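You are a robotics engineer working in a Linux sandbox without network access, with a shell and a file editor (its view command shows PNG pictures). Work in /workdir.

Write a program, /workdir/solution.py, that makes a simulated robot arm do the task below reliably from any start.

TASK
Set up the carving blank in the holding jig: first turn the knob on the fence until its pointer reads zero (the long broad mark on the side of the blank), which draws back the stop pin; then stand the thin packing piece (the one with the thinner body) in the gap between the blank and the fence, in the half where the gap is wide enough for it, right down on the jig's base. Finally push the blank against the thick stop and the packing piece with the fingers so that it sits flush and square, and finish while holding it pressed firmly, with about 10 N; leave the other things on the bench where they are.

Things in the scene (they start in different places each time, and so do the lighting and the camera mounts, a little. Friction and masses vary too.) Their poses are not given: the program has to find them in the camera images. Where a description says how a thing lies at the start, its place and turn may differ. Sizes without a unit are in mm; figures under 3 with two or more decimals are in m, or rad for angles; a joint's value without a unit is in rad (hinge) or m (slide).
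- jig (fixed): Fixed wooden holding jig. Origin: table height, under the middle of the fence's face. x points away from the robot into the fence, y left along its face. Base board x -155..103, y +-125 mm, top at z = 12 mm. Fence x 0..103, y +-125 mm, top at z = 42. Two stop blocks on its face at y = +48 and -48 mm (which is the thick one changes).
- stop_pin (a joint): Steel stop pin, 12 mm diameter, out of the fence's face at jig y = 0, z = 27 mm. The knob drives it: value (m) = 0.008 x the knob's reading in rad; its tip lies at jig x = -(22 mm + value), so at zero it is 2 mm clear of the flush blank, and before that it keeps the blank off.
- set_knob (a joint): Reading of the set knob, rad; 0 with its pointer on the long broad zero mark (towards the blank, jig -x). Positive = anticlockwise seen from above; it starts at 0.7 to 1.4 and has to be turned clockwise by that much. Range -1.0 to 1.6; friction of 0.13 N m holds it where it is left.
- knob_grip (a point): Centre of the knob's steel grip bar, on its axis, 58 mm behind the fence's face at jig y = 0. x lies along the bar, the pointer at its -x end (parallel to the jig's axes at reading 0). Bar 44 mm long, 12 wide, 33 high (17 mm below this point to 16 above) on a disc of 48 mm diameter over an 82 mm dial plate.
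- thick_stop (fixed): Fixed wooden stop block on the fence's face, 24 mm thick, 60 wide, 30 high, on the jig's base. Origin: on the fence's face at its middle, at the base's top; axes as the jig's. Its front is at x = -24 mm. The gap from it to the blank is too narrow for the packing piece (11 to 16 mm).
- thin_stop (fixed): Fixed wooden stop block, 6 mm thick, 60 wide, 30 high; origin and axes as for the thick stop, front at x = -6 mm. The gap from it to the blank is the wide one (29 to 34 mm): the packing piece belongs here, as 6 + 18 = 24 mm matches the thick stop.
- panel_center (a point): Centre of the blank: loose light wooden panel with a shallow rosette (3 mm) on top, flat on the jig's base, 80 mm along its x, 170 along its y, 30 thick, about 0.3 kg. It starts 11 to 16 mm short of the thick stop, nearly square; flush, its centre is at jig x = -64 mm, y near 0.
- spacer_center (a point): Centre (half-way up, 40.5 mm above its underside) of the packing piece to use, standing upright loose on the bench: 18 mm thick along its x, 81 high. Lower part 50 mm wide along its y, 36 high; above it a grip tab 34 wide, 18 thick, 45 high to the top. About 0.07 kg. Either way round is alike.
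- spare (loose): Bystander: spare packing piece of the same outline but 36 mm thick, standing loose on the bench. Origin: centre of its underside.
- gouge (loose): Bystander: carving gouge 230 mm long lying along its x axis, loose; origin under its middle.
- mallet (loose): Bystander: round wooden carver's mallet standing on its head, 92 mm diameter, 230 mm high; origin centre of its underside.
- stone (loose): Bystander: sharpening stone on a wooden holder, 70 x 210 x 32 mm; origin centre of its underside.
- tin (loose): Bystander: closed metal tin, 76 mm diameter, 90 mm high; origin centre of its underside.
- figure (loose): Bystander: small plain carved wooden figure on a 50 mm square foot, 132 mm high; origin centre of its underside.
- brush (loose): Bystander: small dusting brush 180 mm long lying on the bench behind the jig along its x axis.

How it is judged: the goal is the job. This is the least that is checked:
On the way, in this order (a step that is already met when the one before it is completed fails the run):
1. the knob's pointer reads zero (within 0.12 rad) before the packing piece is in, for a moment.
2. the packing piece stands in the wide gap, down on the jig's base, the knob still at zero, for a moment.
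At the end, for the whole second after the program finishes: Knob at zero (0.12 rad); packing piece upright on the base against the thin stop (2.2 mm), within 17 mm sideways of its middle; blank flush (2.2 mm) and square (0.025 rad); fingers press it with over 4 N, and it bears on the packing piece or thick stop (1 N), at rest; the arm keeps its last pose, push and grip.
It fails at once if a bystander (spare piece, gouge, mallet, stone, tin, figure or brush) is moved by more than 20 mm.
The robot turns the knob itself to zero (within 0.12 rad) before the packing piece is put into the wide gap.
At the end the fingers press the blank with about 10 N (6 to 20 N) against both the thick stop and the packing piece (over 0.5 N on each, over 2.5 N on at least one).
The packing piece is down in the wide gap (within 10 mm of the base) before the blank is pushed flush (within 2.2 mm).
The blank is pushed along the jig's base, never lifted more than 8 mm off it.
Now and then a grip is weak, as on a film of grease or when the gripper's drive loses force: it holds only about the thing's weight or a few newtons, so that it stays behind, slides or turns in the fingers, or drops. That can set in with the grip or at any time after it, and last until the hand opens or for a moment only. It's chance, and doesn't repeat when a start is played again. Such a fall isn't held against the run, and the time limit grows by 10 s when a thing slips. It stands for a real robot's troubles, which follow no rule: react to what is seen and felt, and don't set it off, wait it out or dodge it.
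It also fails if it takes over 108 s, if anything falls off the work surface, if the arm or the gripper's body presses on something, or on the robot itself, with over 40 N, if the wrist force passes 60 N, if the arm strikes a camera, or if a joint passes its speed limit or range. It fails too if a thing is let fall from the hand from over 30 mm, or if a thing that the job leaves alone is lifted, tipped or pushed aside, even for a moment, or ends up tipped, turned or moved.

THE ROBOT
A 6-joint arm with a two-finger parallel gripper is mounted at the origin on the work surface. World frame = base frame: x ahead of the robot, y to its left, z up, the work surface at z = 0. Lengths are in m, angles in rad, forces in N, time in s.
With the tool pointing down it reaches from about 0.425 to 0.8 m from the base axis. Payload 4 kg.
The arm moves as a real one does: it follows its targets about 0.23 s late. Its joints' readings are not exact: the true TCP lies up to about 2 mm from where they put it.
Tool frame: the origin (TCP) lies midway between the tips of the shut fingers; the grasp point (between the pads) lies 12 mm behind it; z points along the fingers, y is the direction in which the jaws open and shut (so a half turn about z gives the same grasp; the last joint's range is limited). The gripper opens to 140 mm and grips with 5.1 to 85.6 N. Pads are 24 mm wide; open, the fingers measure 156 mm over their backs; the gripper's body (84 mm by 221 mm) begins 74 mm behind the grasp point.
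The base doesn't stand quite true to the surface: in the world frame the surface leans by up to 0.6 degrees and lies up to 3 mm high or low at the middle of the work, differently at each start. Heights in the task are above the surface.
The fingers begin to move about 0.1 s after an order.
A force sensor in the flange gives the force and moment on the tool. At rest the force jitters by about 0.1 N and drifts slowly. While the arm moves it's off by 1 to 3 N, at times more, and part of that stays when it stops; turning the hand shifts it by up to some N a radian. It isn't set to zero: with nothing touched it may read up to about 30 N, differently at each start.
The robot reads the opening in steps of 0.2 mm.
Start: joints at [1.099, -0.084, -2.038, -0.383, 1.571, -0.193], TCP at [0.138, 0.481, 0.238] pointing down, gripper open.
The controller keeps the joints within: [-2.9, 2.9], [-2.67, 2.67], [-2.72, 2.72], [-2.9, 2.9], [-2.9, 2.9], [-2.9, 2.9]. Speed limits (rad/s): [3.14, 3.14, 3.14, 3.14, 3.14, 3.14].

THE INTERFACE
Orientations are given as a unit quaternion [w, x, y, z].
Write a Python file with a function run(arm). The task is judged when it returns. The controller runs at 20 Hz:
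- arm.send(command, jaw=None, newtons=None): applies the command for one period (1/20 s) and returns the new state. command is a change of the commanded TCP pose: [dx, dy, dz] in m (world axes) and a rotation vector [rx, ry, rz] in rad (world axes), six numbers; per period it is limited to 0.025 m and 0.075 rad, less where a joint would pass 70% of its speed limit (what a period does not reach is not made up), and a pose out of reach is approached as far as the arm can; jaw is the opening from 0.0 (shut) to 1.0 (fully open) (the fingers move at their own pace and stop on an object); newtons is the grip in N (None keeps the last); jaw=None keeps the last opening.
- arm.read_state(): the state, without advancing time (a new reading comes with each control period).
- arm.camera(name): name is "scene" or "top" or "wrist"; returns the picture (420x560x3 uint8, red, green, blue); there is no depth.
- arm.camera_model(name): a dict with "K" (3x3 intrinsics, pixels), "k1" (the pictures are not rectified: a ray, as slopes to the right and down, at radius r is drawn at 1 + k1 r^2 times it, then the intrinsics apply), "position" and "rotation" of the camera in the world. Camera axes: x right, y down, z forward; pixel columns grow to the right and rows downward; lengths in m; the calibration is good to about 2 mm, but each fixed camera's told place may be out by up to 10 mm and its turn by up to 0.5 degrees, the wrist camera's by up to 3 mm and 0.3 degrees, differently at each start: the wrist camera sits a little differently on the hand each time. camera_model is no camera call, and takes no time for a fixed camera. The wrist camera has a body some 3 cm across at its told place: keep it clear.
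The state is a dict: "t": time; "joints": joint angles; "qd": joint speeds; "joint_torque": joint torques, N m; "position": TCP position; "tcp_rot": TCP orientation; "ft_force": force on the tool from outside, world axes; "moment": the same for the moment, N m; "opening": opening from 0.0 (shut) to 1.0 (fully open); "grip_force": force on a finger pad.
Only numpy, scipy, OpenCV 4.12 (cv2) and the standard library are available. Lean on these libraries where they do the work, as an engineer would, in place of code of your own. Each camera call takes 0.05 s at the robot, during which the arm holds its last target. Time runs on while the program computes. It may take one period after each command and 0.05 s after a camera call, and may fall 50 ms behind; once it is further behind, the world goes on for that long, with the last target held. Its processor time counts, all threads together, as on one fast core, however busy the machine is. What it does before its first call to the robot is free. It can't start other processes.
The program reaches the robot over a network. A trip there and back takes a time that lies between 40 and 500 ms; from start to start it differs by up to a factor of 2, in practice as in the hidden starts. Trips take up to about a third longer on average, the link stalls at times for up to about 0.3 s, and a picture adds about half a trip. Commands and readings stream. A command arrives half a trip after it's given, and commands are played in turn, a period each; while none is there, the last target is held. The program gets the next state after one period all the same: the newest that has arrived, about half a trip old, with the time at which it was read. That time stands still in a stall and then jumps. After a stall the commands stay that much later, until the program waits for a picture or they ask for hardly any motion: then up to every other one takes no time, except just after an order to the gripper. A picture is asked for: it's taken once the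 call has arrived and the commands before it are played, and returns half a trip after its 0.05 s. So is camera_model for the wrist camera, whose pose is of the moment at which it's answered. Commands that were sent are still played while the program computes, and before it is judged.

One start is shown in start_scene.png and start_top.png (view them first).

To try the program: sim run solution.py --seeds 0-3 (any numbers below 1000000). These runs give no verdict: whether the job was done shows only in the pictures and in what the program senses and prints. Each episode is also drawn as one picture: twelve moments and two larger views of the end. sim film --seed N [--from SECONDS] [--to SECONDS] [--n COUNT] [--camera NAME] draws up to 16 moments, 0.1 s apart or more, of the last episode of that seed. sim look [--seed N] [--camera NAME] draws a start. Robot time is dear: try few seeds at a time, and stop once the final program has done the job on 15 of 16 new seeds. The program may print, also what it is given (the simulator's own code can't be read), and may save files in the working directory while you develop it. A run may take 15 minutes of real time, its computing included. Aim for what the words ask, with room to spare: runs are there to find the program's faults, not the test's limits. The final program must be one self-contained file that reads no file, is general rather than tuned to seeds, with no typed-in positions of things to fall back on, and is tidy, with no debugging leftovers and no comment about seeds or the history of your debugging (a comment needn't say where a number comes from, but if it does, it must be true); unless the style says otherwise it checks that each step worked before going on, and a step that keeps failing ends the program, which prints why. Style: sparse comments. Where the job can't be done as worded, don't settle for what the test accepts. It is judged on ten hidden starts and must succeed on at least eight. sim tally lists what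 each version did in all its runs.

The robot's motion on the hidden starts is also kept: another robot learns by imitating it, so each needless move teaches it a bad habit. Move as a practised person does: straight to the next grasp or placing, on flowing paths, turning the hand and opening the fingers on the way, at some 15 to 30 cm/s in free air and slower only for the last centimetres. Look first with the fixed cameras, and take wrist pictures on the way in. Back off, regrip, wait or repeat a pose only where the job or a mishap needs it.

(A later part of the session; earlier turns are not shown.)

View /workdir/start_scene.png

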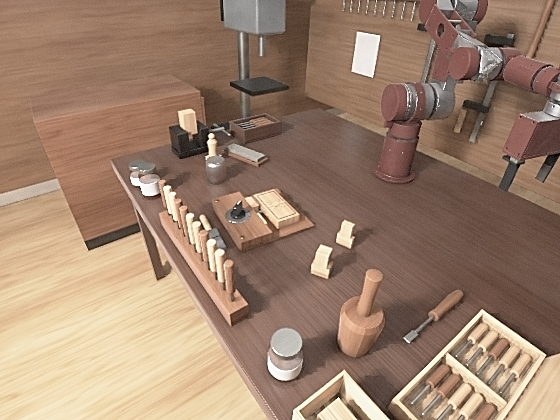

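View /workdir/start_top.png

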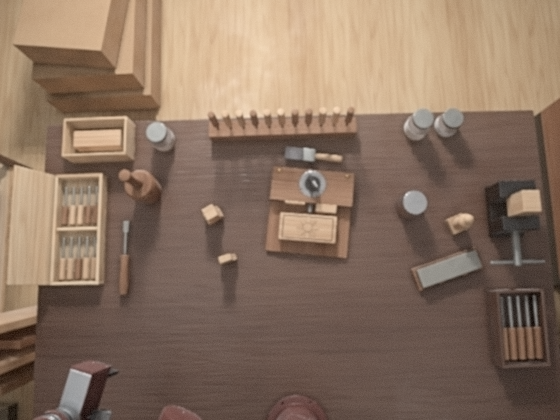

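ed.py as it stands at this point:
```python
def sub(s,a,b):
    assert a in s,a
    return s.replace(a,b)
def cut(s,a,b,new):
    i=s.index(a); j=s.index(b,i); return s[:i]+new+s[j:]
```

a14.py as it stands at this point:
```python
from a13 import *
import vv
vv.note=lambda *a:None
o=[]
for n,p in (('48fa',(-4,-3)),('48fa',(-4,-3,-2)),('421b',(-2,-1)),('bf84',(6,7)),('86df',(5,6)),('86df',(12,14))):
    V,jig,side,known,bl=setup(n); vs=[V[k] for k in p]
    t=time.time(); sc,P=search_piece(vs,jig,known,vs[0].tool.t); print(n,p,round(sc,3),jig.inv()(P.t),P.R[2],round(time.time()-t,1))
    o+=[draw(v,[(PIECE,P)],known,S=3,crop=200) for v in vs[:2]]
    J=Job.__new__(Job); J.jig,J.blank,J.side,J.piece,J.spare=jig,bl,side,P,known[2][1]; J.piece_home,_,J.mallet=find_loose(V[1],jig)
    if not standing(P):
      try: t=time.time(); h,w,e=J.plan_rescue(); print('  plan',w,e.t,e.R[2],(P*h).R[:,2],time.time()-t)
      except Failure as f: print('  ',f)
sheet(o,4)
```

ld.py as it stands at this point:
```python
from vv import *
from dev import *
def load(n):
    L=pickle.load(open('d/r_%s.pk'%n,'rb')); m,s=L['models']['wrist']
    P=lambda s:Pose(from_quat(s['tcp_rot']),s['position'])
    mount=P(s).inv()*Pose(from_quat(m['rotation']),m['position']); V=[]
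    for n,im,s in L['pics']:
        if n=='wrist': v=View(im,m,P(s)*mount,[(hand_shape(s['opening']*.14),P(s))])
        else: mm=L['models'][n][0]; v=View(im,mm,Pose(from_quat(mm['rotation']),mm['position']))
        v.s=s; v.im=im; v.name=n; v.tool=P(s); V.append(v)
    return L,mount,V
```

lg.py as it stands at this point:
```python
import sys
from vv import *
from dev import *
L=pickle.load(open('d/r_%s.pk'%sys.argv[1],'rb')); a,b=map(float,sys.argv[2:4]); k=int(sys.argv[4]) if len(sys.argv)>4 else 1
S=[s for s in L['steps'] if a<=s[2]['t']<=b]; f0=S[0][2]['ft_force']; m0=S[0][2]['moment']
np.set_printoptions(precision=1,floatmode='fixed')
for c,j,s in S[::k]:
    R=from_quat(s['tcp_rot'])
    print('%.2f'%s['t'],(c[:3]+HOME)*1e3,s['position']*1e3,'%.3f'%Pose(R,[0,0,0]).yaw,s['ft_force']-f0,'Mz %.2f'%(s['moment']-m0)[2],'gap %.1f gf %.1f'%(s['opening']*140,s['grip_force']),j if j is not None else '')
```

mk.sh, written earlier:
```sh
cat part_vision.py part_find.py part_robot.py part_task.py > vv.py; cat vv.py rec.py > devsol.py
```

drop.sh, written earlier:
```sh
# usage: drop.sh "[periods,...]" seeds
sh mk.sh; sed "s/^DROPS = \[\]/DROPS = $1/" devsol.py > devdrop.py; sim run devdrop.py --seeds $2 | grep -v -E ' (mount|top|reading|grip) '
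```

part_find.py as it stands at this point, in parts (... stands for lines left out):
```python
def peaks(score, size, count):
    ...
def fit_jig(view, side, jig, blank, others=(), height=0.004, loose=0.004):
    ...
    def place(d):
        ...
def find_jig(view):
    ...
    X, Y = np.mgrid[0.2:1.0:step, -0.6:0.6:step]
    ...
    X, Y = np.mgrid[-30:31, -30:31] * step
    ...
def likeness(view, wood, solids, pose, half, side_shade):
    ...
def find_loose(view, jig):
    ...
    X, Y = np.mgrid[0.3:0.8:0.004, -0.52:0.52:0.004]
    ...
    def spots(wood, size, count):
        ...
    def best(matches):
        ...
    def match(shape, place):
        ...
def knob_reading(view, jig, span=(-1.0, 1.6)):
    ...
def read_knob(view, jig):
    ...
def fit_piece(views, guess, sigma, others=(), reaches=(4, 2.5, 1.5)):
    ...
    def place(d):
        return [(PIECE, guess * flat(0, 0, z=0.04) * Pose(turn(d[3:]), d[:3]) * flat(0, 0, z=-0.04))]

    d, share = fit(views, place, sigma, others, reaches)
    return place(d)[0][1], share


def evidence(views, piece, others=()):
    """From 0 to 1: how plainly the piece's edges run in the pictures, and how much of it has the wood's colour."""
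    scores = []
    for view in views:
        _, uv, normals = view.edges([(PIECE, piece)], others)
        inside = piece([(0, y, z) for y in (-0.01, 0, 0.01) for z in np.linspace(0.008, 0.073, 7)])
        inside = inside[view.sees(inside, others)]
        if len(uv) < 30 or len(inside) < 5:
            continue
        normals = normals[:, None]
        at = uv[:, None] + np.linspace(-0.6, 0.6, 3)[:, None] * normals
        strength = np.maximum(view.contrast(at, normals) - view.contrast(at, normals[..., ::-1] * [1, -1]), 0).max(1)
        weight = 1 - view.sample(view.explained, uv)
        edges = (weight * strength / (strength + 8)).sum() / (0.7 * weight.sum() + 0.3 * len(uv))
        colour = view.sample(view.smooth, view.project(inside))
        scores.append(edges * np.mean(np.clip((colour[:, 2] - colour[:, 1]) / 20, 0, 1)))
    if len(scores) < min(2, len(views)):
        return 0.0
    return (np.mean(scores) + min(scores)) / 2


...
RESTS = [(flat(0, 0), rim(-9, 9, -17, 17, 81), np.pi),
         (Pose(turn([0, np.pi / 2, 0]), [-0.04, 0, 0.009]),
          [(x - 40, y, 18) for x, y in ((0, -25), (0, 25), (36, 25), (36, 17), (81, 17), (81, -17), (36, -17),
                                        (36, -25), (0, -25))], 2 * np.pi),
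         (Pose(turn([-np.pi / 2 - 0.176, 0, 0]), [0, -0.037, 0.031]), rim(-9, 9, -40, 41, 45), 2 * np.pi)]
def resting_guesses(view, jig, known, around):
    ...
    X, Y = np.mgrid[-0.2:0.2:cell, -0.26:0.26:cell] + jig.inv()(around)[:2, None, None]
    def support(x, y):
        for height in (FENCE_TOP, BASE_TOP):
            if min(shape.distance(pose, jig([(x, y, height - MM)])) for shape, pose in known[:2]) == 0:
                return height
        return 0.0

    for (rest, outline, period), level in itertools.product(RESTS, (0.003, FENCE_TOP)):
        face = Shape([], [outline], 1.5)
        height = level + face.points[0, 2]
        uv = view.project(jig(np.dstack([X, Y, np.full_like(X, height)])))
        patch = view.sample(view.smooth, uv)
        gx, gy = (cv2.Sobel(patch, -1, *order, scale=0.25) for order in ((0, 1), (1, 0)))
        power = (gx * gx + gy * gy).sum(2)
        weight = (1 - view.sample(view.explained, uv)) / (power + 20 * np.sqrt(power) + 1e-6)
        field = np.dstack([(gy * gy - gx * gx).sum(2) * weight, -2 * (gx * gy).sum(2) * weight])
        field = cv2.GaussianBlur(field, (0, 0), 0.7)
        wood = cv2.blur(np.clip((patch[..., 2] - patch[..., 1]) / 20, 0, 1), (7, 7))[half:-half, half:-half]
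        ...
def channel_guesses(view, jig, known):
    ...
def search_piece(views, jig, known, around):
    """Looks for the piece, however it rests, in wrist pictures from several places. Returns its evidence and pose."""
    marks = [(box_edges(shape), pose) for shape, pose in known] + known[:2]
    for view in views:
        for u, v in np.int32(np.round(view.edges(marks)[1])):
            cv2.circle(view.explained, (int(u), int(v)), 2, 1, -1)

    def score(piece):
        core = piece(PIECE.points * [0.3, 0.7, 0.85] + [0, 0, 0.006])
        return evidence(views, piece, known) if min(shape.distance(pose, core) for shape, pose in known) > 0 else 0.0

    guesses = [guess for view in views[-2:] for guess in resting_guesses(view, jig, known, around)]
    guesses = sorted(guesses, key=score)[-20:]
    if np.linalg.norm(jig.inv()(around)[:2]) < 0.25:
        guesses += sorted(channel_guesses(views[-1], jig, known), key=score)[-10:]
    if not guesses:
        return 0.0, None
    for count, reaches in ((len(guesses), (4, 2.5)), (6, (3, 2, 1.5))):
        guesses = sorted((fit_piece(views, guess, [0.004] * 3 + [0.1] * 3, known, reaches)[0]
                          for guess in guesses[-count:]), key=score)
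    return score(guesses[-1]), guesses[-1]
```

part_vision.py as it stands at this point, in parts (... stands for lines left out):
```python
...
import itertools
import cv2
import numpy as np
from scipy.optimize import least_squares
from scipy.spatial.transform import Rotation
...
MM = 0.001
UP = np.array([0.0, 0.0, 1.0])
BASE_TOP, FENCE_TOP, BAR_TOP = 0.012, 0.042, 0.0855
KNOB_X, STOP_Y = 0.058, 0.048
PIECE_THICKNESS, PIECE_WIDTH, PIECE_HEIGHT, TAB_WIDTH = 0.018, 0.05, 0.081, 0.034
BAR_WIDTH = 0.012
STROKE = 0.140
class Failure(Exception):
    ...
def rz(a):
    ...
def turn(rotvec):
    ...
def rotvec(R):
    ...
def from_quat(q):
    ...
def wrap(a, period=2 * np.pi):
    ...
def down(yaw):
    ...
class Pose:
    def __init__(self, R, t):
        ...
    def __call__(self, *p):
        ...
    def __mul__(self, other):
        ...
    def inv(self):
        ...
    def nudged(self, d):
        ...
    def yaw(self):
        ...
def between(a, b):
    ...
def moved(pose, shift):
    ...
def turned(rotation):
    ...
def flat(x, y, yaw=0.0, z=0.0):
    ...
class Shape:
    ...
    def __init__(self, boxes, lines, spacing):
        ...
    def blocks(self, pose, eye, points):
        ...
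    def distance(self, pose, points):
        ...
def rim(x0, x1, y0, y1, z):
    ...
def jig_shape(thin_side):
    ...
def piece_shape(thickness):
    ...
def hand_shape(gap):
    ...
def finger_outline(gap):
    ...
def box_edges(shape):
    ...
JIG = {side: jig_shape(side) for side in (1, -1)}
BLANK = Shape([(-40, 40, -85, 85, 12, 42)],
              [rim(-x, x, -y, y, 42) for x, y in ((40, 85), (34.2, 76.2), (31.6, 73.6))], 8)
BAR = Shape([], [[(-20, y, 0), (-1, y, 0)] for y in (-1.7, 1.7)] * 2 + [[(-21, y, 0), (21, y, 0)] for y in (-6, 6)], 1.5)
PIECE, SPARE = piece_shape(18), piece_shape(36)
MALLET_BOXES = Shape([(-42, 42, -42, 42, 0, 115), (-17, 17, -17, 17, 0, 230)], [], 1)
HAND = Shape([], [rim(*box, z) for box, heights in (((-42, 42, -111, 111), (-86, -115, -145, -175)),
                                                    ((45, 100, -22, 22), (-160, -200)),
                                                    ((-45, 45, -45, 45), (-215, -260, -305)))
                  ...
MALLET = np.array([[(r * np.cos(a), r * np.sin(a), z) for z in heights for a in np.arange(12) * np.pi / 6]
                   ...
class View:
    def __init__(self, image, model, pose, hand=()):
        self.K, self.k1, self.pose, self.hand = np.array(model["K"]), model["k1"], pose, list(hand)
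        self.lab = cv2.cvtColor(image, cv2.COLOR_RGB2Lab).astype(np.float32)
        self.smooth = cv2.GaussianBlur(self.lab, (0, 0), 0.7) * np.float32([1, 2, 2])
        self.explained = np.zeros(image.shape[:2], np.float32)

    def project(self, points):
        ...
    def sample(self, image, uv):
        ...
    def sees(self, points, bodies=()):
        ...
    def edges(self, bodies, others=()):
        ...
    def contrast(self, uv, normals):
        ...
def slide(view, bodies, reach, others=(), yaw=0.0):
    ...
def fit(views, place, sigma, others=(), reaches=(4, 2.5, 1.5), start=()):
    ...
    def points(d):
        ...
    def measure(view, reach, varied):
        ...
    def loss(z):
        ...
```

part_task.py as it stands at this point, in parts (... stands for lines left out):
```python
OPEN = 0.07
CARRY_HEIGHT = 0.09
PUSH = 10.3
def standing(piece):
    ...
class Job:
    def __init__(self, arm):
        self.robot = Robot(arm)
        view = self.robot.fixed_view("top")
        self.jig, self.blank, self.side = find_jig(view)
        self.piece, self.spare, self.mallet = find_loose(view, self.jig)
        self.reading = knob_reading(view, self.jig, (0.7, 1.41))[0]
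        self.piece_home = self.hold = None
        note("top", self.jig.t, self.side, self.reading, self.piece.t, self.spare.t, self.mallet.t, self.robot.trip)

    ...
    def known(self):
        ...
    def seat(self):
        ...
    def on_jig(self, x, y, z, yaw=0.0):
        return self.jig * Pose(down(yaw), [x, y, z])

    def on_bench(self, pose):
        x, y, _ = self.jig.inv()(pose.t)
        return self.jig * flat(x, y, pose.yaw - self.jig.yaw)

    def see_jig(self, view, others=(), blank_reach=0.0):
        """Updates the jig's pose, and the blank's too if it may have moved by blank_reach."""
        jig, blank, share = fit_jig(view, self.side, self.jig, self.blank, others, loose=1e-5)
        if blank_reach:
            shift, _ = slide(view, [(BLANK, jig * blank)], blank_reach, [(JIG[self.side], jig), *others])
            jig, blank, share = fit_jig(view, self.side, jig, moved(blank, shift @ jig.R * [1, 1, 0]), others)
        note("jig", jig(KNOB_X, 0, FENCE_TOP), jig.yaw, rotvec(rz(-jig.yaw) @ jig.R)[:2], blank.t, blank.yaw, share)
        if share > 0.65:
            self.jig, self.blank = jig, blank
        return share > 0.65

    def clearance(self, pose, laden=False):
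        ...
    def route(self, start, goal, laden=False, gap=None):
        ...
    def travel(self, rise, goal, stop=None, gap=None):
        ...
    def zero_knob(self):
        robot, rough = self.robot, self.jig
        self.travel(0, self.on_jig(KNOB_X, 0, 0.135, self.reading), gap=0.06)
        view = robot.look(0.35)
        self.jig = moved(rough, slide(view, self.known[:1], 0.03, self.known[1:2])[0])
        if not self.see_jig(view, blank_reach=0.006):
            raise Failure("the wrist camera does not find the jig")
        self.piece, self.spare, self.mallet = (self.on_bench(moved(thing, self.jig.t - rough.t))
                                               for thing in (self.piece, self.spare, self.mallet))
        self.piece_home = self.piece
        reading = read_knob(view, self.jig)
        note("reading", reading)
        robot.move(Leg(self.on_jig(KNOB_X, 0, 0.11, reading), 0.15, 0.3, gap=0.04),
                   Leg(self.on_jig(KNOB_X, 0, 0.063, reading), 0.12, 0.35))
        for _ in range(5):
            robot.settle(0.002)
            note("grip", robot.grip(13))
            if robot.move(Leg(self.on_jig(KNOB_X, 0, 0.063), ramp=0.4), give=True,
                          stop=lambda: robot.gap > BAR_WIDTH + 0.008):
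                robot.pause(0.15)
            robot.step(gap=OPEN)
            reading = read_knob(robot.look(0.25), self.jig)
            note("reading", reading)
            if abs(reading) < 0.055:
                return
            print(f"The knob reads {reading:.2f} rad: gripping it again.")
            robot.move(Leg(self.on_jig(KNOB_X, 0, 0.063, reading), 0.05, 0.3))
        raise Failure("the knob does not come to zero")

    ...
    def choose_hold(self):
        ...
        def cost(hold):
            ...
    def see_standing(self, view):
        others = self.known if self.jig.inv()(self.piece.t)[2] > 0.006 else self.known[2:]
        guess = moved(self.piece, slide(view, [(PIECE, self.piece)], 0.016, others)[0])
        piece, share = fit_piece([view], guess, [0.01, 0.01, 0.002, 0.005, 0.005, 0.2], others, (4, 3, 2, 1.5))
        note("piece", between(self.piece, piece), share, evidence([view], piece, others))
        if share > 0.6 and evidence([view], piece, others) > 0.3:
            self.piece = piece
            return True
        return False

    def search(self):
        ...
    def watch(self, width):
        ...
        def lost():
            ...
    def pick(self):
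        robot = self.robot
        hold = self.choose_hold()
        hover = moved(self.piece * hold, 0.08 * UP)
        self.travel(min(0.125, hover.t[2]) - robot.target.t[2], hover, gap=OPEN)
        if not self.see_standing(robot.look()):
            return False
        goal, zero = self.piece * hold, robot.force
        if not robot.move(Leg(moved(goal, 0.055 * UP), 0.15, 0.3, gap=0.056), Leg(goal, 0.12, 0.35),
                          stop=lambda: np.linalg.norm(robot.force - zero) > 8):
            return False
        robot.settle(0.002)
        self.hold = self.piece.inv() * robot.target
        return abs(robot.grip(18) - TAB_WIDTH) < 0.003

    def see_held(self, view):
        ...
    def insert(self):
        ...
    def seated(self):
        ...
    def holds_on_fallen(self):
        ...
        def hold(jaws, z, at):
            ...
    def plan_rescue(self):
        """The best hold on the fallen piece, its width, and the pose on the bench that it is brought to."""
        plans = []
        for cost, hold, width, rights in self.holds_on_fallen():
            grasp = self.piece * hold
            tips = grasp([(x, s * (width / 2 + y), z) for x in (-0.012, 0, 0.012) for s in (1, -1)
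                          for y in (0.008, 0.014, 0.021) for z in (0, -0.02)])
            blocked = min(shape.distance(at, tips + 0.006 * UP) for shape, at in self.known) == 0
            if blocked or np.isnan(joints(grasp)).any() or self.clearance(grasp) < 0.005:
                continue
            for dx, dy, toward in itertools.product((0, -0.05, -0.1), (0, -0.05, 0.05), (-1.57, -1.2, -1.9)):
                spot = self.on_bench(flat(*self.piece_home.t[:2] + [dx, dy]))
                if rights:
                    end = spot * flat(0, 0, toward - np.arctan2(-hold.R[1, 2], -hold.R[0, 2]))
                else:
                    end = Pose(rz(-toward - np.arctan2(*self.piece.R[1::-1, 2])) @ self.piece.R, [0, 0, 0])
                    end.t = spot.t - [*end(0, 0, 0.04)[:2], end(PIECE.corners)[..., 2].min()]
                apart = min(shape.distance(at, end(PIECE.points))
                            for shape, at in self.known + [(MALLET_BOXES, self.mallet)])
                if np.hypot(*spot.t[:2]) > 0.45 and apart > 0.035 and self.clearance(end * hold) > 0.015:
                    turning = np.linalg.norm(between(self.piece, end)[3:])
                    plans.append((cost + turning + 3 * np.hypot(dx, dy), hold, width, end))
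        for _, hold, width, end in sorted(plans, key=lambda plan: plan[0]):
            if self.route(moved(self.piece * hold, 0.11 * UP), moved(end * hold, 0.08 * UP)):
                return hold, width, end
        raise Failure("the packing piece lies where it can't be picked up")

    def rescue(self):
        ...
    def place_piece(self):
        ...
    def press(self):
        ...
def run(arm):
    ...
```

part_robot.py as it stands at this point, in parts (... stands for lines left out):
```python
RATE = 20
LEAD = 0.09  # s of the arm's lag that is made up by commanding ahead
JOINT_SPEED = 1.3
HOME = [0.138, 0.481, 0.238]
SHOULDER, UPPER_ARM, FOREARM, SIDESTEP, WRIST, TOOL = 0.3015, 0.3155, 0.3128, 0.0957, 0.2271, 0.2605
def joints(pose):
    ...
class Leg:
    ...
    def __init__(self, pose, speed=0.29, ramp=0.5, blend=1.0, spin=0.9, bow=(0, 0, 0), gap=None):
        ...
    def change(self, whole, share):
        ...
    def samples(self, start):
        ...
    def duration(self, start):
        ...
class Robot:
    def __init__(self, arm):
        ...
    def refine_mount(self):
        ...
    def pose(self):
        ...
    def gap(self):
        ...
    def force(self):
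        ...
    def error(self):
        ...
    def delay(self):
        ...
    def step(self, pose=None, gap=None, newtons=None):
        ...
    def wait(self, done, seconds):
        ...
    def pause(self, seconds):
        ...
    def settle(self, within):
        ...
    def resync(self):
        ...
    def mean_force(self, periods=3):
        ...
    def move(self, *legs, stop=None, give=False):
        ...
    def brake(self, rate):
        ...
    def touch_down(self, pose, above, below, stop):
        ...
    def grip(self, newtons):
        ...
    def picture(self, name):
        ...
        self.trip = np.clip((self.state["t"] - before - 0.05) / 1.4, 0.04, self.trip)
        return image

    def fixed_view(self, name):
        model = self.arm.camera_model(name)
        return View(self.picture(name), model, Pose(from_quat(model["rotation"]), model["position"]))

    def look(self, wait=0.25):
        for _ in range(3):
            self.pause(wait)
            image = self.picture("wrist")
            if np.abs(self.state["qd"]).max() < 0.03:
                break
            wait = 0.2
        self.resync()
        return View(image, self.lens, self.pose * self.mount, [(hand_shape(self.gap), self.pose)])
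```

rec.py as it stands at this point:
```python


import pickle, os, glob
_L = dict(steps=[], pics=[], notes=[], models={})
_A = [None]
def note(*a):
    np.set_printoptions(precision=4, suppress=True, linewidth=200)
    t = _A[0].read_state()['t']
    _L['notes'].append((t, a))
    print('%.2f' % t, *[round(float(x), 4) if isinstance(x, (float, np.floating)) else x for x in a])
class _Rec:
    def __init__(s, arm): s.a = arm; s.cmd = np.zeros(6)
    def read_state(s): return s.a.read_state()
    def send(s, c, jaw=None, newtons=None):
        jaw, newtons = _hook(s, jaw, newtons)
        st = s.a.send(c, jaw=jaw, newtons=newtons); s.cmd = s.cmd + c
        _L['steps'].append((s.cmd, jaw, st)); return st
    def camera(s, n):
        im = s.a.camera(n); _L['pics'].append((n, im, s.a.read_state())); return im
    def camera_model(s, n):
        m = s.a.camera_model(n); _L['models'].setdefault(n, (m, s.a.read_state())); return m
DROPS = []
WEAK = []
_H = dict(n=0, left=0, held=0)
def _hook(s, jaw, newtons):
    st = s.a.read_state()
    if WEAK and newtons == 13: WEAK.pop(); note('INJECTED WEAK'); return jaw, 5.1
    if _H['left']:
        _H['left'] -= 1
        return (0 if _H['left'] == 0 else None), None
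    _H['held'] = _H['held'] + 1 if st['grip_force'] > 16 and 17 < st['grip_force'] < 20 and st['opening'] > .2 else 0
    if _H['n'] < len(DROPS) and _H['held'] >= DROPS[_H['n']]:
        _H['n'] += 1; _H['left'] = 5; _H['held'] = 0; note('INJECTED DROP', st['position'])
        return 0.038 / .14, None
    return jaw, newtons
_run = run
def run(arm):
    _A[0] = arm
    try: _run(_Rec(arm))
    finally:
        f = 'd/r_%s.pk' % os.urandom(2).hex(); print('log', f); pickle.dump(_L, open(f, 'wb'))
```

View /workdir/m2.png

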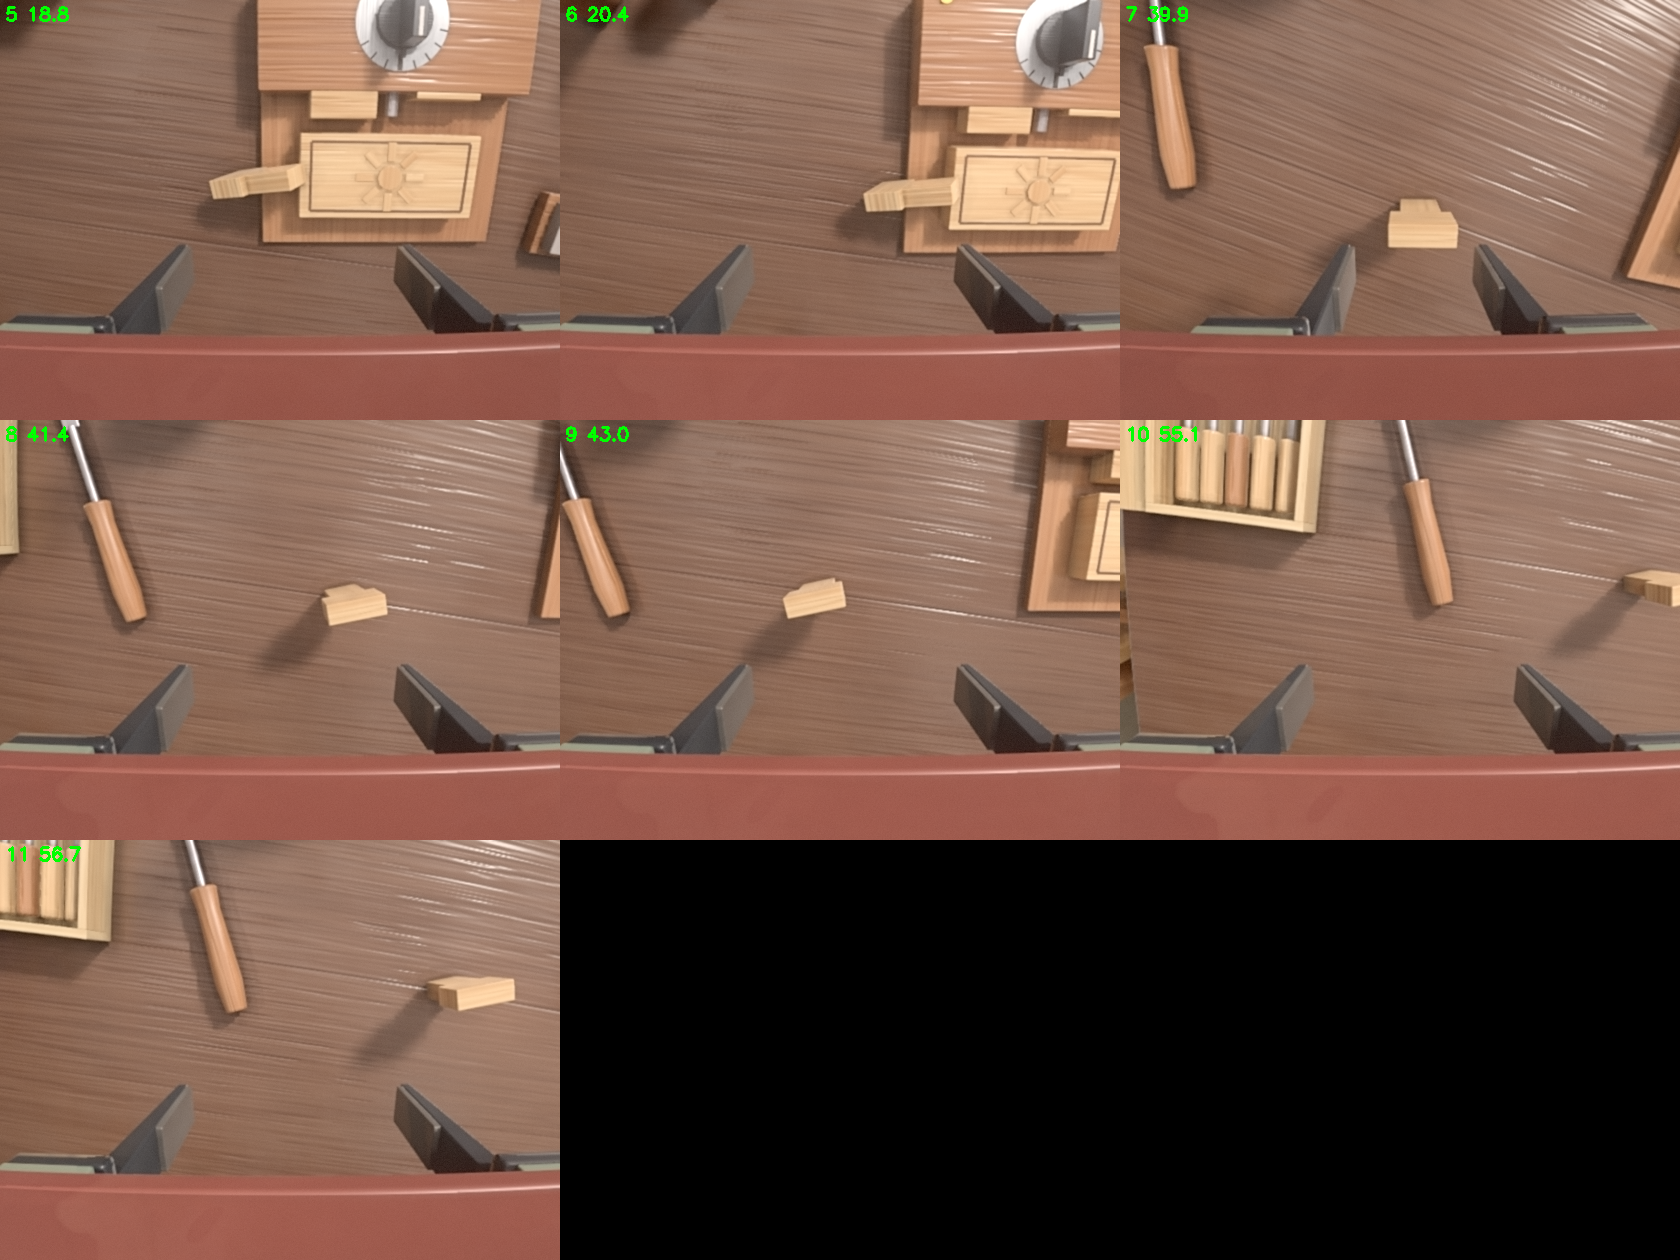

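```bash
cd /workdir; python3 - <<'E'
from ed import *
s=open('part_find.py').read()
s=sub(s,"def evidence(",'''def pale_wood(colour):
    return np.clip((colour[..., 2] - colour[..., 1]) / np.maximum(colour[..., 2] - 256, 20) * 2.5 - 0.75, 0, 1)


def evidence(''')
s=sub(s,'''        colour = view.sample(view.smooth, view.project(inside))
        scores.append(edges * np.mean(np.clip((colour[:, 2] - colour[:, 1]) / 20, 0, 1)))''','''        scores.append(edges * pale_wood(view.sample(view.smooth, view.project(inside))).mean())''')
s=sub(s,"np.clip((patch[..., 2] - patch[..., 1]) / 20, 0, 1)","pale_wood(patch)")
s=cut(s,"    for count, reaches in ((len","    return score(guesses[-1])",'''
    def refined(guesses, reaches):
        return sorted((fit_piece(views, guess, [0.004] * 3 + [0.1] * 3, known, reaches)[0] for guess in guesses), key=score)

    guesses = refined(guesses, (4, 2.5))[-5:]
    # Seen edge-on, the piece looks much the same end for end.
    variants = [guesses[-1] * flat(0, 0, z=0.04) * turned([roll, 0, 0]) * turned([0, flip, 0]) * flat(0, 0, z=along - 0.04)
                for roll in np.arange(-4, 5) * 0.12 for flip in (0, np.pi) for along in (-0.004, 0.004)]
    variants = [moved(v, slide(views[-1], [(PIECE, v)], 0.006, known)[0]) for v in variants]
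    guesses += refined(sorted(variants, key=score)[-12:], (4, 2.5))[-3:]
    guesses = refined(guesses, (3, 2, 1.5))
''')
open('part_find.py','w').write(s)
E
sh mk.sh; sed -i "s/^for n,p in .*/for n,p in (('54d0',(5,6)),('54d0',(8,9)),('54d0',(10,11)),('48fa',(-4,-3)),('421b',(-2,-1)),('bf84',(6,7)),('86df',(5,6)),('86df',(12,14))):/" a14.py; OMP_NUM_THREADS=1 python3 a14.py
python3 -c "
from ld import *
import glob
for f in sorted(glob.glob('d/r_*.pk')):
  L,m,V=load(f[4:8]); P=[a for t,a in L['notes'] if a[0]=='piece']
  if not P or len(V)<6: continue
  k=[i for i,v in enumerate(V) if v.name=='wrist' and v.s['position'][1]>.15 and v.s['position'][2]<.14][0]
  c=V[k].smooth[200:255,255:325].reshape(-1,3); c=c[c[:,2]>np.percentile(c[:,2],80)]
  print(f,np.median(c,0)-[0,256,256],pale_wood(c).mean().round(2),end=' | ')
L,m,V=load('54d0'); print(V[8].smooth[150,118]-[0,256,256],pale_wood(V[8].smooth[140:160,113:122]).mean())
"
```

View /workdir/m.png

```text
54d0 (5, 6) 0.573 [-0.0884  0.1626  0.018 ] [ 0.0049 -0.8915  0.453 ] 9.7
  plan 0.018 [ 0.4273  0.2481 -0.0005] [ 0.0032 -0.0016  1.    ] [-0.1509  0.408  -0.9004] 0.5483942031860352
54d0 (8, 9) 0.663 [-0.1304  0.3494  0.078 ] [ 0.0001 -0.0049 -1.    ] 5.6
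  plan 0.018 [0.4272 0.2479 0.0806] [ 0.0001 -0.0049 -1.    ] [-0.0001 -0.0001 -1.    ] 0.5214705467224121
54d0 (10, 11) 0.61 [-0.075   0.7457  0.014 ] [-0.8481  0.5299  0.0006] 5.3
  plan 0.081 [0.4128 0.2108 0.0204] [-0.8481  0.5299  0.0006] [ 0.0006  0.     -1.    ] 0.07447671890258789
48fa (-4, -3) 0.698 [-0.0539  0.1926  0.0274] [-0.6045  0.7908 -0.0955] 8.7
  plan 0.081 [0.4486 0.2565 0.0279] [-0.6045  0.7908 -0.0955] [-0.0929 -0.0222 -0.9954] 0.13510632514953613
421b (-2, -1) 0.817 [-0.066   0.168   0.0089] [-0.9999  0.0011 -0.0124] 10.7
  plan 0.081 [0.4128 0.2112 0.0098] [-0.9999  0.0011 -0.0124] [-0.0124  0.0011 -0.9999] 0.1162724494934082
bf84 (6, 7) 0.35 [-0.0162 -0.0164  0.0568] [-0.0055 -0.983  -0.1835] 7.7
  plan 0.018 [0.4594 0.2815 0.0005] [-0.004   0.0001  1.    ] [ 0.0798 -0.4276 -0.9004] 0.5338649749755859
86df (5, 6) 0.616 [-0.0302  0.1439  0.0274] [ 0.0088 -0.986  -0.1665] 7.6
  plan 0.018 [ 0.4414  0.2481 -0.0002] [-0.0013 -0.0035  1.    ] [ 0.0487 -0.4323 -0.9004] 0.5831389427185059
86df (12, 14) 0.553 [-0.021   0.045   0.0134] [-0.0019 -0.0064  1.    ] 7.5
d/r_19b2.pk [221.9945  17.3013  59.9999] 0.97 | d/r_21f4.pk [226.7561   9.9346  54.9802] 0.97 | d/r_3889.pk [233.0837   2.2219  60.8577] 1.0 | d/r_421b.pk [204.8395  18.2531  57.9958] 0.95 | d/r_48fa.pk [219.3892  18.2515  55.2133] 0.91 | d/r_4f2b.pk [219.8861  19.8038  61.9999] 0.93 | d/r_5078.pk [206.064   21.589   57.9997] 0.82 | d/r_54d0.pk [204.7812  18.2641  57.9958] 0.95 | d/r_6034.pk [216.9217  22.2283  63.0643] 0.85 | d/r_86df.pk [223.3742  15.472   58.    ] 0.97 | d/r_9527.pk [208.4576  22.585   63.7254] 0.88 | d/r_96e8.pk [200.798   19.0905  59.8977] 0.95 | d/r_b662.pk [227.7676  10.2224  58.238 ] 1.0 | d/r_bf84.pk [209.0241  29.9918  63.9921] 0.58 | d/r_d40b.pk [209.4265  21.7521  57.9943] 0.81 | d/r_d54f.pk [221.9535  18.3926  57.9594] 0.92 | d/r_d716.pk [204.139   23.5718  63.5547] 0.84 | d/r_e047.pk [222.7533  16.008   60.    ] 0.97 | d/r_e76c.pk [224.3843  14.0269  57.7423]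 0.94 | [182.8792  30.0111  53.3204] 0.33838516
```

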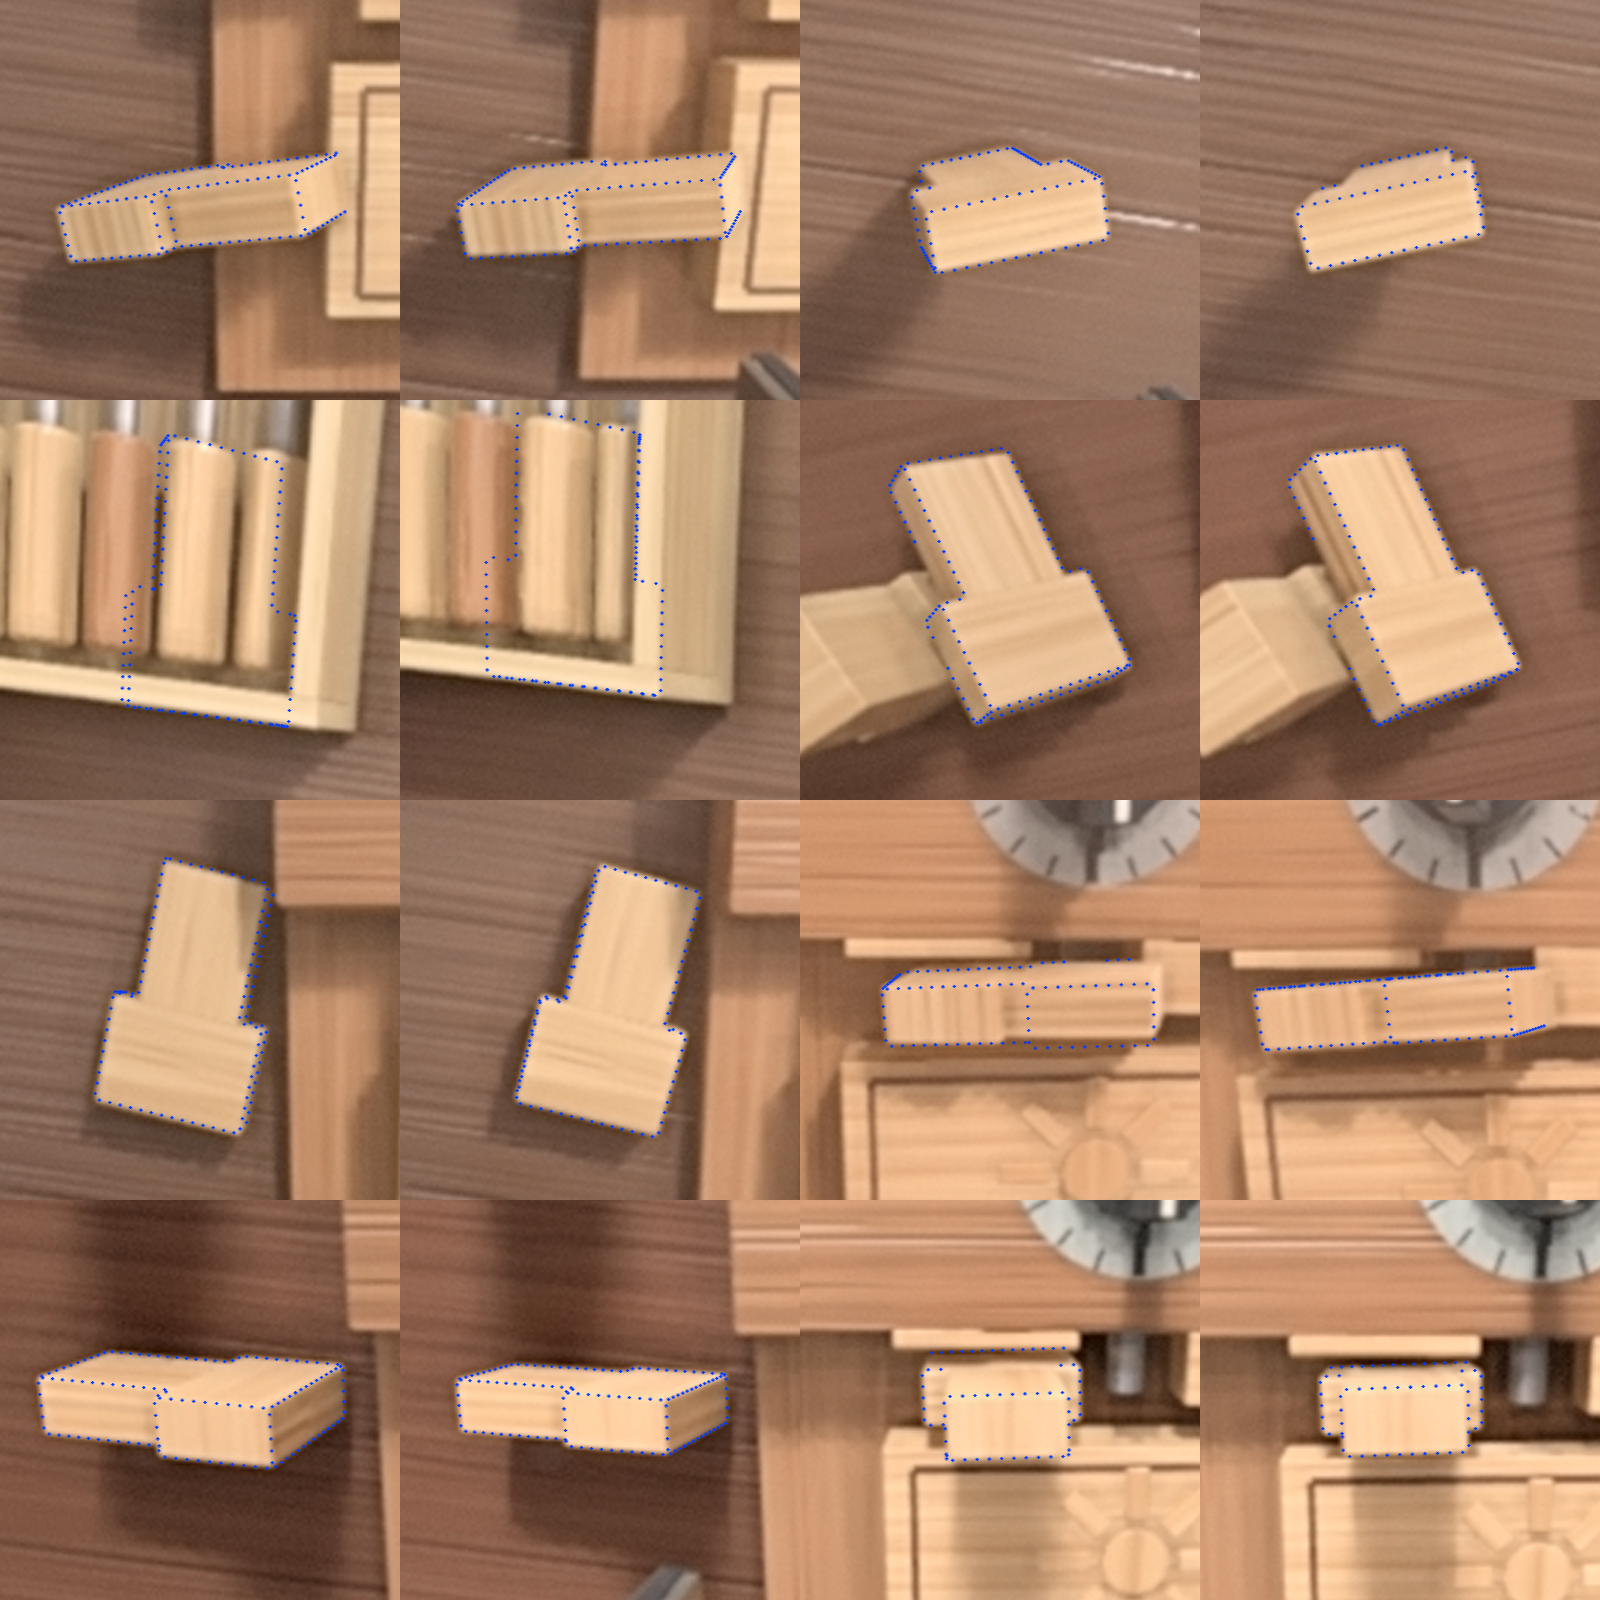

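```bash
cd /workdir; python3 - <<'E'
from ed import *
s=open('part_find.py').read()
s=cut(s,"def pale_wood","def evidence(",'''def redness(colour):
    return (colour[..., 1] - 256) / np.maximum(colour[..., 2] - 256, 1)


def blank_redness(view, blank):
    points = blank([(x, y, FENCE_TOP) for x in np.linspace(-0.025, 0.025, 6) for y in np.linspace(-0.065, 0.065, 14)])
    points = points[view.sees(points)]
    return np.median(redness(view.sample(view.smooth, view.project(points)))) if len(points) else view.wood


def pale_wood(view, colour):
    return np.clip((view.wood + 0.27 - redness(colour)) / 0.15, 0, 1) * (colour[..., 2] > 256 + 16)


''')
s=sub(s,"pale_wood(view.sample","pale_wood(view, view.sample"); s=sub(s,"pale_wood(patch)","np.float32(pale_wood(view, patch))")
open('part_find.py','w').write(s)
s=open('part_vision.py').read()
s=sub(s,"        self.explained =","        self.wood = 0.35\n        self.explained =")
open('part_vision.py','w').write(s)
s=open('part_task.py').read()
s=s.replace("robot.look(","self.look(")
s=sub(s,"    def see_jig(",'''    def look(self, wait=0.25):
        view = self.robot.look(wait)
        view.wood = self.wood or view.wood
        return view

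    def see_jig(''')
s=sub(s,"self.piece_home = self.hold = None","self.piece_home = self.hold = self.wood = None")
s=sub(s,"        self.piece_home = self.piece\n","        self.piece_home, self.wood = self.piece, blank_redness(view, self.jig * self.blank)\n        note('wood', self.wood)\n")
s=sub(s,"share > 0.6 and evidence([view], piece, others) > 0.3","share > 0.6 and evidence([view], piece, others) > 0.25")
s=sub(s,"robot.force - zero) > 8","robot.force - zero) > 10")
s=sub(s,"        plans = []\n        for cost","        if self.piece.R[2, 2] < -0.9:\n            raise Failure(\"the packing piece stands on its head\")\n        plans = []\n        for cost")
open('part_task.py','w').write(s)
s=open('rec.py').read()
s=sub(s,"_H['held'] >= DROPS[_H['n']]:\n        _H['n'] += 1; _H['left'] = 5;","_H['held'] >= abs(DROPS[_H['n']]):\n        _H['left'] = 5 if DROPS[_H['n']] > 0 else 1; _H['n'] += 1;")
s=sub(s,"return 0.038 / .14, None","return (0.038 if _H['left'] > 1 else 0.0345) / .14, None")
open('rec.py','w').write(s)
E
sh drop.sh "[-25]" 20; sh drop.sh "[66]" 21; sh drop.sh "[26]" 14
```

```text
seed 20: ran (36.38 s, 2.58 s of it while the program computed)
  peaks (forces smoothed over 0.04 s; joint_speed as a share of its limit): {'wrist_N': 16.22, 'joint_speed': 0.31}
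  printed:
    4.62 wood 0.3343
    4.62 reading 1.2472
    6.28 grip 0.012
    8.83 reading -0.0183
    11.03 piece [ 0.0008  0.0001 -0.0008  0.0002 -0.0002 -0.0124] 0.835 0.6449
    The packing piece is not where it should be: looking for it.
    18.92 search 0.7033 (array([-0.0687,  0.2231,  0.0003]), array([-0.0068,  0.0062,  1.    ]))
    20.43 piece [-0.0005 -0.0003 -0.0009  0.0012  0.0013 -0.0068] 0.7981 0.6412
    23.33 INJECTED DROP [0.5022 0.1328 0.1341]
    24.54 held [-0.0006  0.      0.0011  0.0004 -0.014  -0.0001] 0.42 0.3648
    24.77 slid? [-0.0019 -0.0001 -0.0204  0.0004 -0.0172  0.0002] 0.702
    27.82 down -0.0052
    33.27 contact [-0.1151 -0.0005  0.0235] [6.202  0.8902 1.906 ]
    33.88 push [8.5371 1.0841 1.5643] 8.5549
    34.62 push [9.9649 0.706  0.4309] 9.9764
    Done: the blank is pressed home with 10.0 N.
    log d/r_0e3a.pk
seed 20 drawn, picture: /workdir/pics/film_24_20.png
1 run
seed 21: ran (33.67 s, 2.76 s of it while the program computed)
  peaks (forces smoothed over 0.04 s; joint_speed as a share of its limit): {'wrist_N': 21.88, 'joint_speed': 0.28}
  printed:
    5.22 wood 0.3912
    5.26 reading 1.1725
    7.17 grip 0.012
    9.87 reading -0.0231
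    12.38 piece [-0.0017 -0.0015 -0.0004 -0.002   0.003   0.0248] 0.8713 0.6267
    16.96 held [ 0.0005  0.0001  0.0005 -0.001  -0.0111  0.0007] 0.92 0.6594
    18.07 INJECTED DROP [ 0.5771 -0.0664  0.0901]
    19.02 down 0.0055
    The packing piece is not where it should be: looking for it.
    25.52 search 0.5729 (array([-0.0178, -0.0492,  0.0117]), array([-0.0119, -0.0091,  0.9999]))
    30.98 contact [-0.1155 -0.0003  0.0231] [ 6.0215 -1.6888  1.1566]
    31.68 push [ 9.6375 -1.8706 -0.6546] 9.815
    Done: the blank is pressed home with 9.9 N.
    log d/r_89cb.pk
seed 21 drawn, picture: /workdir/pics/film_25_21.png
1 run
seed 14: ran (57.65 s, 2.88 s of it while the program computed)
  peaks (forces smoothed over 0.04 s; joint_speed as a share of its limit): {'wrist_N': 15.6, 'joint_speed': 0.36}
  printed:
    5.38 wood 0.2897
    5.38 reading 1.0421
    7.23 grip 0.012
    9.72 reading 0.0134
    12.59 piece [ 0.      0.0018 -0.002  -0.0002  0.0019  0.0295] 0.8835 0.6568
    15.74 INJECTED DROP [0.4437 0.2066 0.1339]
    The packing piece is not where it should be: looking for it.
    22.83 search 0.5892 (array([-0.0886,  0.1599,  0.0211]), array([ 0.0081, -0.8725,  0.4885]))
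    37.83 stand 0.0001
    41.55 piece [ 0.0012 -0.0008  0.0001  0.0002 -0.0002 -0.0021] 0.9423 0.6519
    46.54 held [-0.0007 -0.0001 -0.0001  0.0019 -0.0112  0.    ] 0.9 0.6243
    49.29 down 0.0012
    55.00 contact [-0.1156 -0.0005  0.0232] [5.9324 1.1523 1.5347]
    55.67 push [9.0717 1.2335 0.7265] 9.1525
    Done: the blank is pressed home with 9.4 N.
    log d/r_ba67.pk
seed 14 drawn, picture: /workdir/pics/film_26_14.png
1 run
```

```bash
cd /workdir; python3 lg.py 0e3a 12.0 15.2 2; python3 -c "
from ld import *
L,m,V=load('0e3a'); sheet([v.im[...,::-1] for v in V[4:]],3)"
```

View /workdir/m.png

```text
12.03 [489.4 199.6  43.1] [489.9 199.4  59.9] -0.383 [0.0 0.0 0.0] Mz 0.00 gap 56.0 gf 0.0 
12.12 [489.4 199.6  43.1] [489.4 199.2  50.0] -0.383 [ 1.1  0.5 -0.5] Mz 0.00 gap 56.0 gf 0.0 
12.22 [489.4 199.6  43.1] [488.9 199.1  44.7] -0.383 [ 0.0  0.4 -0.4] Mz 0.00 gap 56.0 gf 0.0 
12.32 [489.4 199.6  43.1] [489.5 199.3  43.8] -0.383 [0.3 0.1 0.2] Mz -0.00 gap 56.0 gf 0.0 
12.43 [489.4 199.6  43.1] [490.0 199.4  44.3] -0.383 [ 0.0  0.5 -0.1] Mz -0.02 gap 56.0 gf 0.0 
12.53 [489.4 199.6  43.1] [489.8 199.4  44.1] -0.383 [ 0.4  0.6 -0.2] Mz -0.01 gap 56.0 gf 0.0 
12.63 [489.4 199.6  43.1] [489.7 199.3  44.0] -0.383 [-0.3  0.3 -0.1] Mz -0.02 gap 43.9 gf 0.0 
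12.73 [489.4 199.6  43.1] [489.7 199.3  43.9] -0.383 [-0.5  0.0  0.7] Mz -0.01 gap 33.8 gf 18.0 
12.83 [489.4 199.6  44.6] [489.7 199.3  43.9] -0.383 [-0.6  0.1  1.4] Mz -0.02 gap 33.8 gf 18.0 
12.92 [489.4 199.6  60.0] [489.7 199.3  43.8] -0.383 [0.3 0.4 0.6] Mz -0.00 gap 33.8 gf 5.7 
13.03 [489.4 199.6  85.5] [489.5 199.3  43.6] -0.383 [-0.3  0.8  0.1] Mz -0.02 gap 33.8 gf 1.8 
13.12 [489.4 199.6 106.6] [489.5 199.3  43.6] -0.383 [0.1 0.8 0.1] Mz -0.01 gap 33.8 gf 1.8 
13.22 [489.5 199.0 126.8] [487.8 198.7  45.7] -0.383 [ 0.0 -0.0 -2.7] Mz -0.01 gap 33.8 gf 1.8 
13.33 [490.8 191.9 140.0] [487.4 198.6  59.3] -0.383 [-0.2 -0.2 -1.8] Mz 0.00 gap 33.8 gf 1.8 
13.43 [494.4 172.6 137.6] [488.8 198.9  77.3] -0.383 [ 0.5 -1.0  0.0] Mz -0.01 gap 33.8 gf 1.7 
13.53 [496.5 161.3 134.9] [489.5 199.1  99.3] -0.383 [ 0.4  0.3 -0.4] Mz -0.01 gap 5.4 gf 0.0 
13.63 [496.1 163.4 134.8] [490.3 197.5 118.5] -0.379 [0.2 1.8 0.5] Mz -0.01 gap 0.6 gf 0.0 
13.73 [495.6 166.1 134.6] [492.4 189.8 131.2] -0.365 [0.2 1.4 0.8] Mz -0.01 gap 0.5 gf 0.0 
13.83 [495.6 166.1 134.6] [494.8 175.5 134.7] -0.350 [ 1.0 -0.2 -0.0] Mz -0.02 gap 0.5 gf 0.0 
13.92 [495.6 166.1 134.6] [495.1 169.1 134.8] -0.341 [ 0.1  0.6 -0.9] Mz -0.01 gap 0.5 gf 0.0 
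14.03 [494.6 165.8 135.5] [495.3 166.3 134.7] -0.336 [-0.1  0.7 -0.6] Mz -0.01 gap 12.6 gf 0.0 
14.13 [490.3 164.3 139.7] [495.3 166.1 134.7] -0.334 [ 0.4  1.1 -0.1] Mz -0.01 gap 33.5 gf 0.0 
14.23 [481.9 161.5 147.8] [495.3 166.1 134.7] -0.333 [ 0.2  1.1 -0.6] Mz -0.02 gap 50.7 gf 0.0 
14.33 [471.6 158.0 157.6] [495.2 165.9 135.0] -0.330 [ 0.7  1.4 -0.7] Mz -0.01 gap 65.7 gf 0.0 
14.43 [462.9 155.0 166.0] [493.7 165.2 136.2] -0.317 [ 1.2  1.3 -0.8] Mz -0.00 gap 85.2 gf 0.0 
14.53 [458.0 153.4 170.6] [489.6 163.8 139.8] -0.278 [ 0.9  1.7 -2.1] Mz 0.00 gap 107.3 gf 0.0 
14.62 [457.2 153.1 171.4] [483.0 161.5 146.6] -0.214 [ 0.9  1.2 -0.9] Mz 0.01 gap 118.5 gf 0.0 
14.73 [458.2 153.4 170.5] [474.4 158.5 156.0] -0.129 [1.0 1.7 0.1] Mz 0.01 gap 119.8 gf 0.0 
14.83 [458.7 153.6 170.0] [467.3 156.1 163.9] -0.059 [-0.7  2.4  0.9] Mz 0.01 gap 119.9 gf 0.0 
14.93 [458.7 153.6 170.0] [462.7 154.6 168.6] -0.015 [-0.4  2.1 -0.6] Mz 0.03 gap 119.9 gf 0.0 
15.03 [458.7 153.6 170.0] [460.0 153.7 170.9] 0.011 [-0.3  2.8 -0.3] Mz 0.01 gap 119.9 gf 0.0
```

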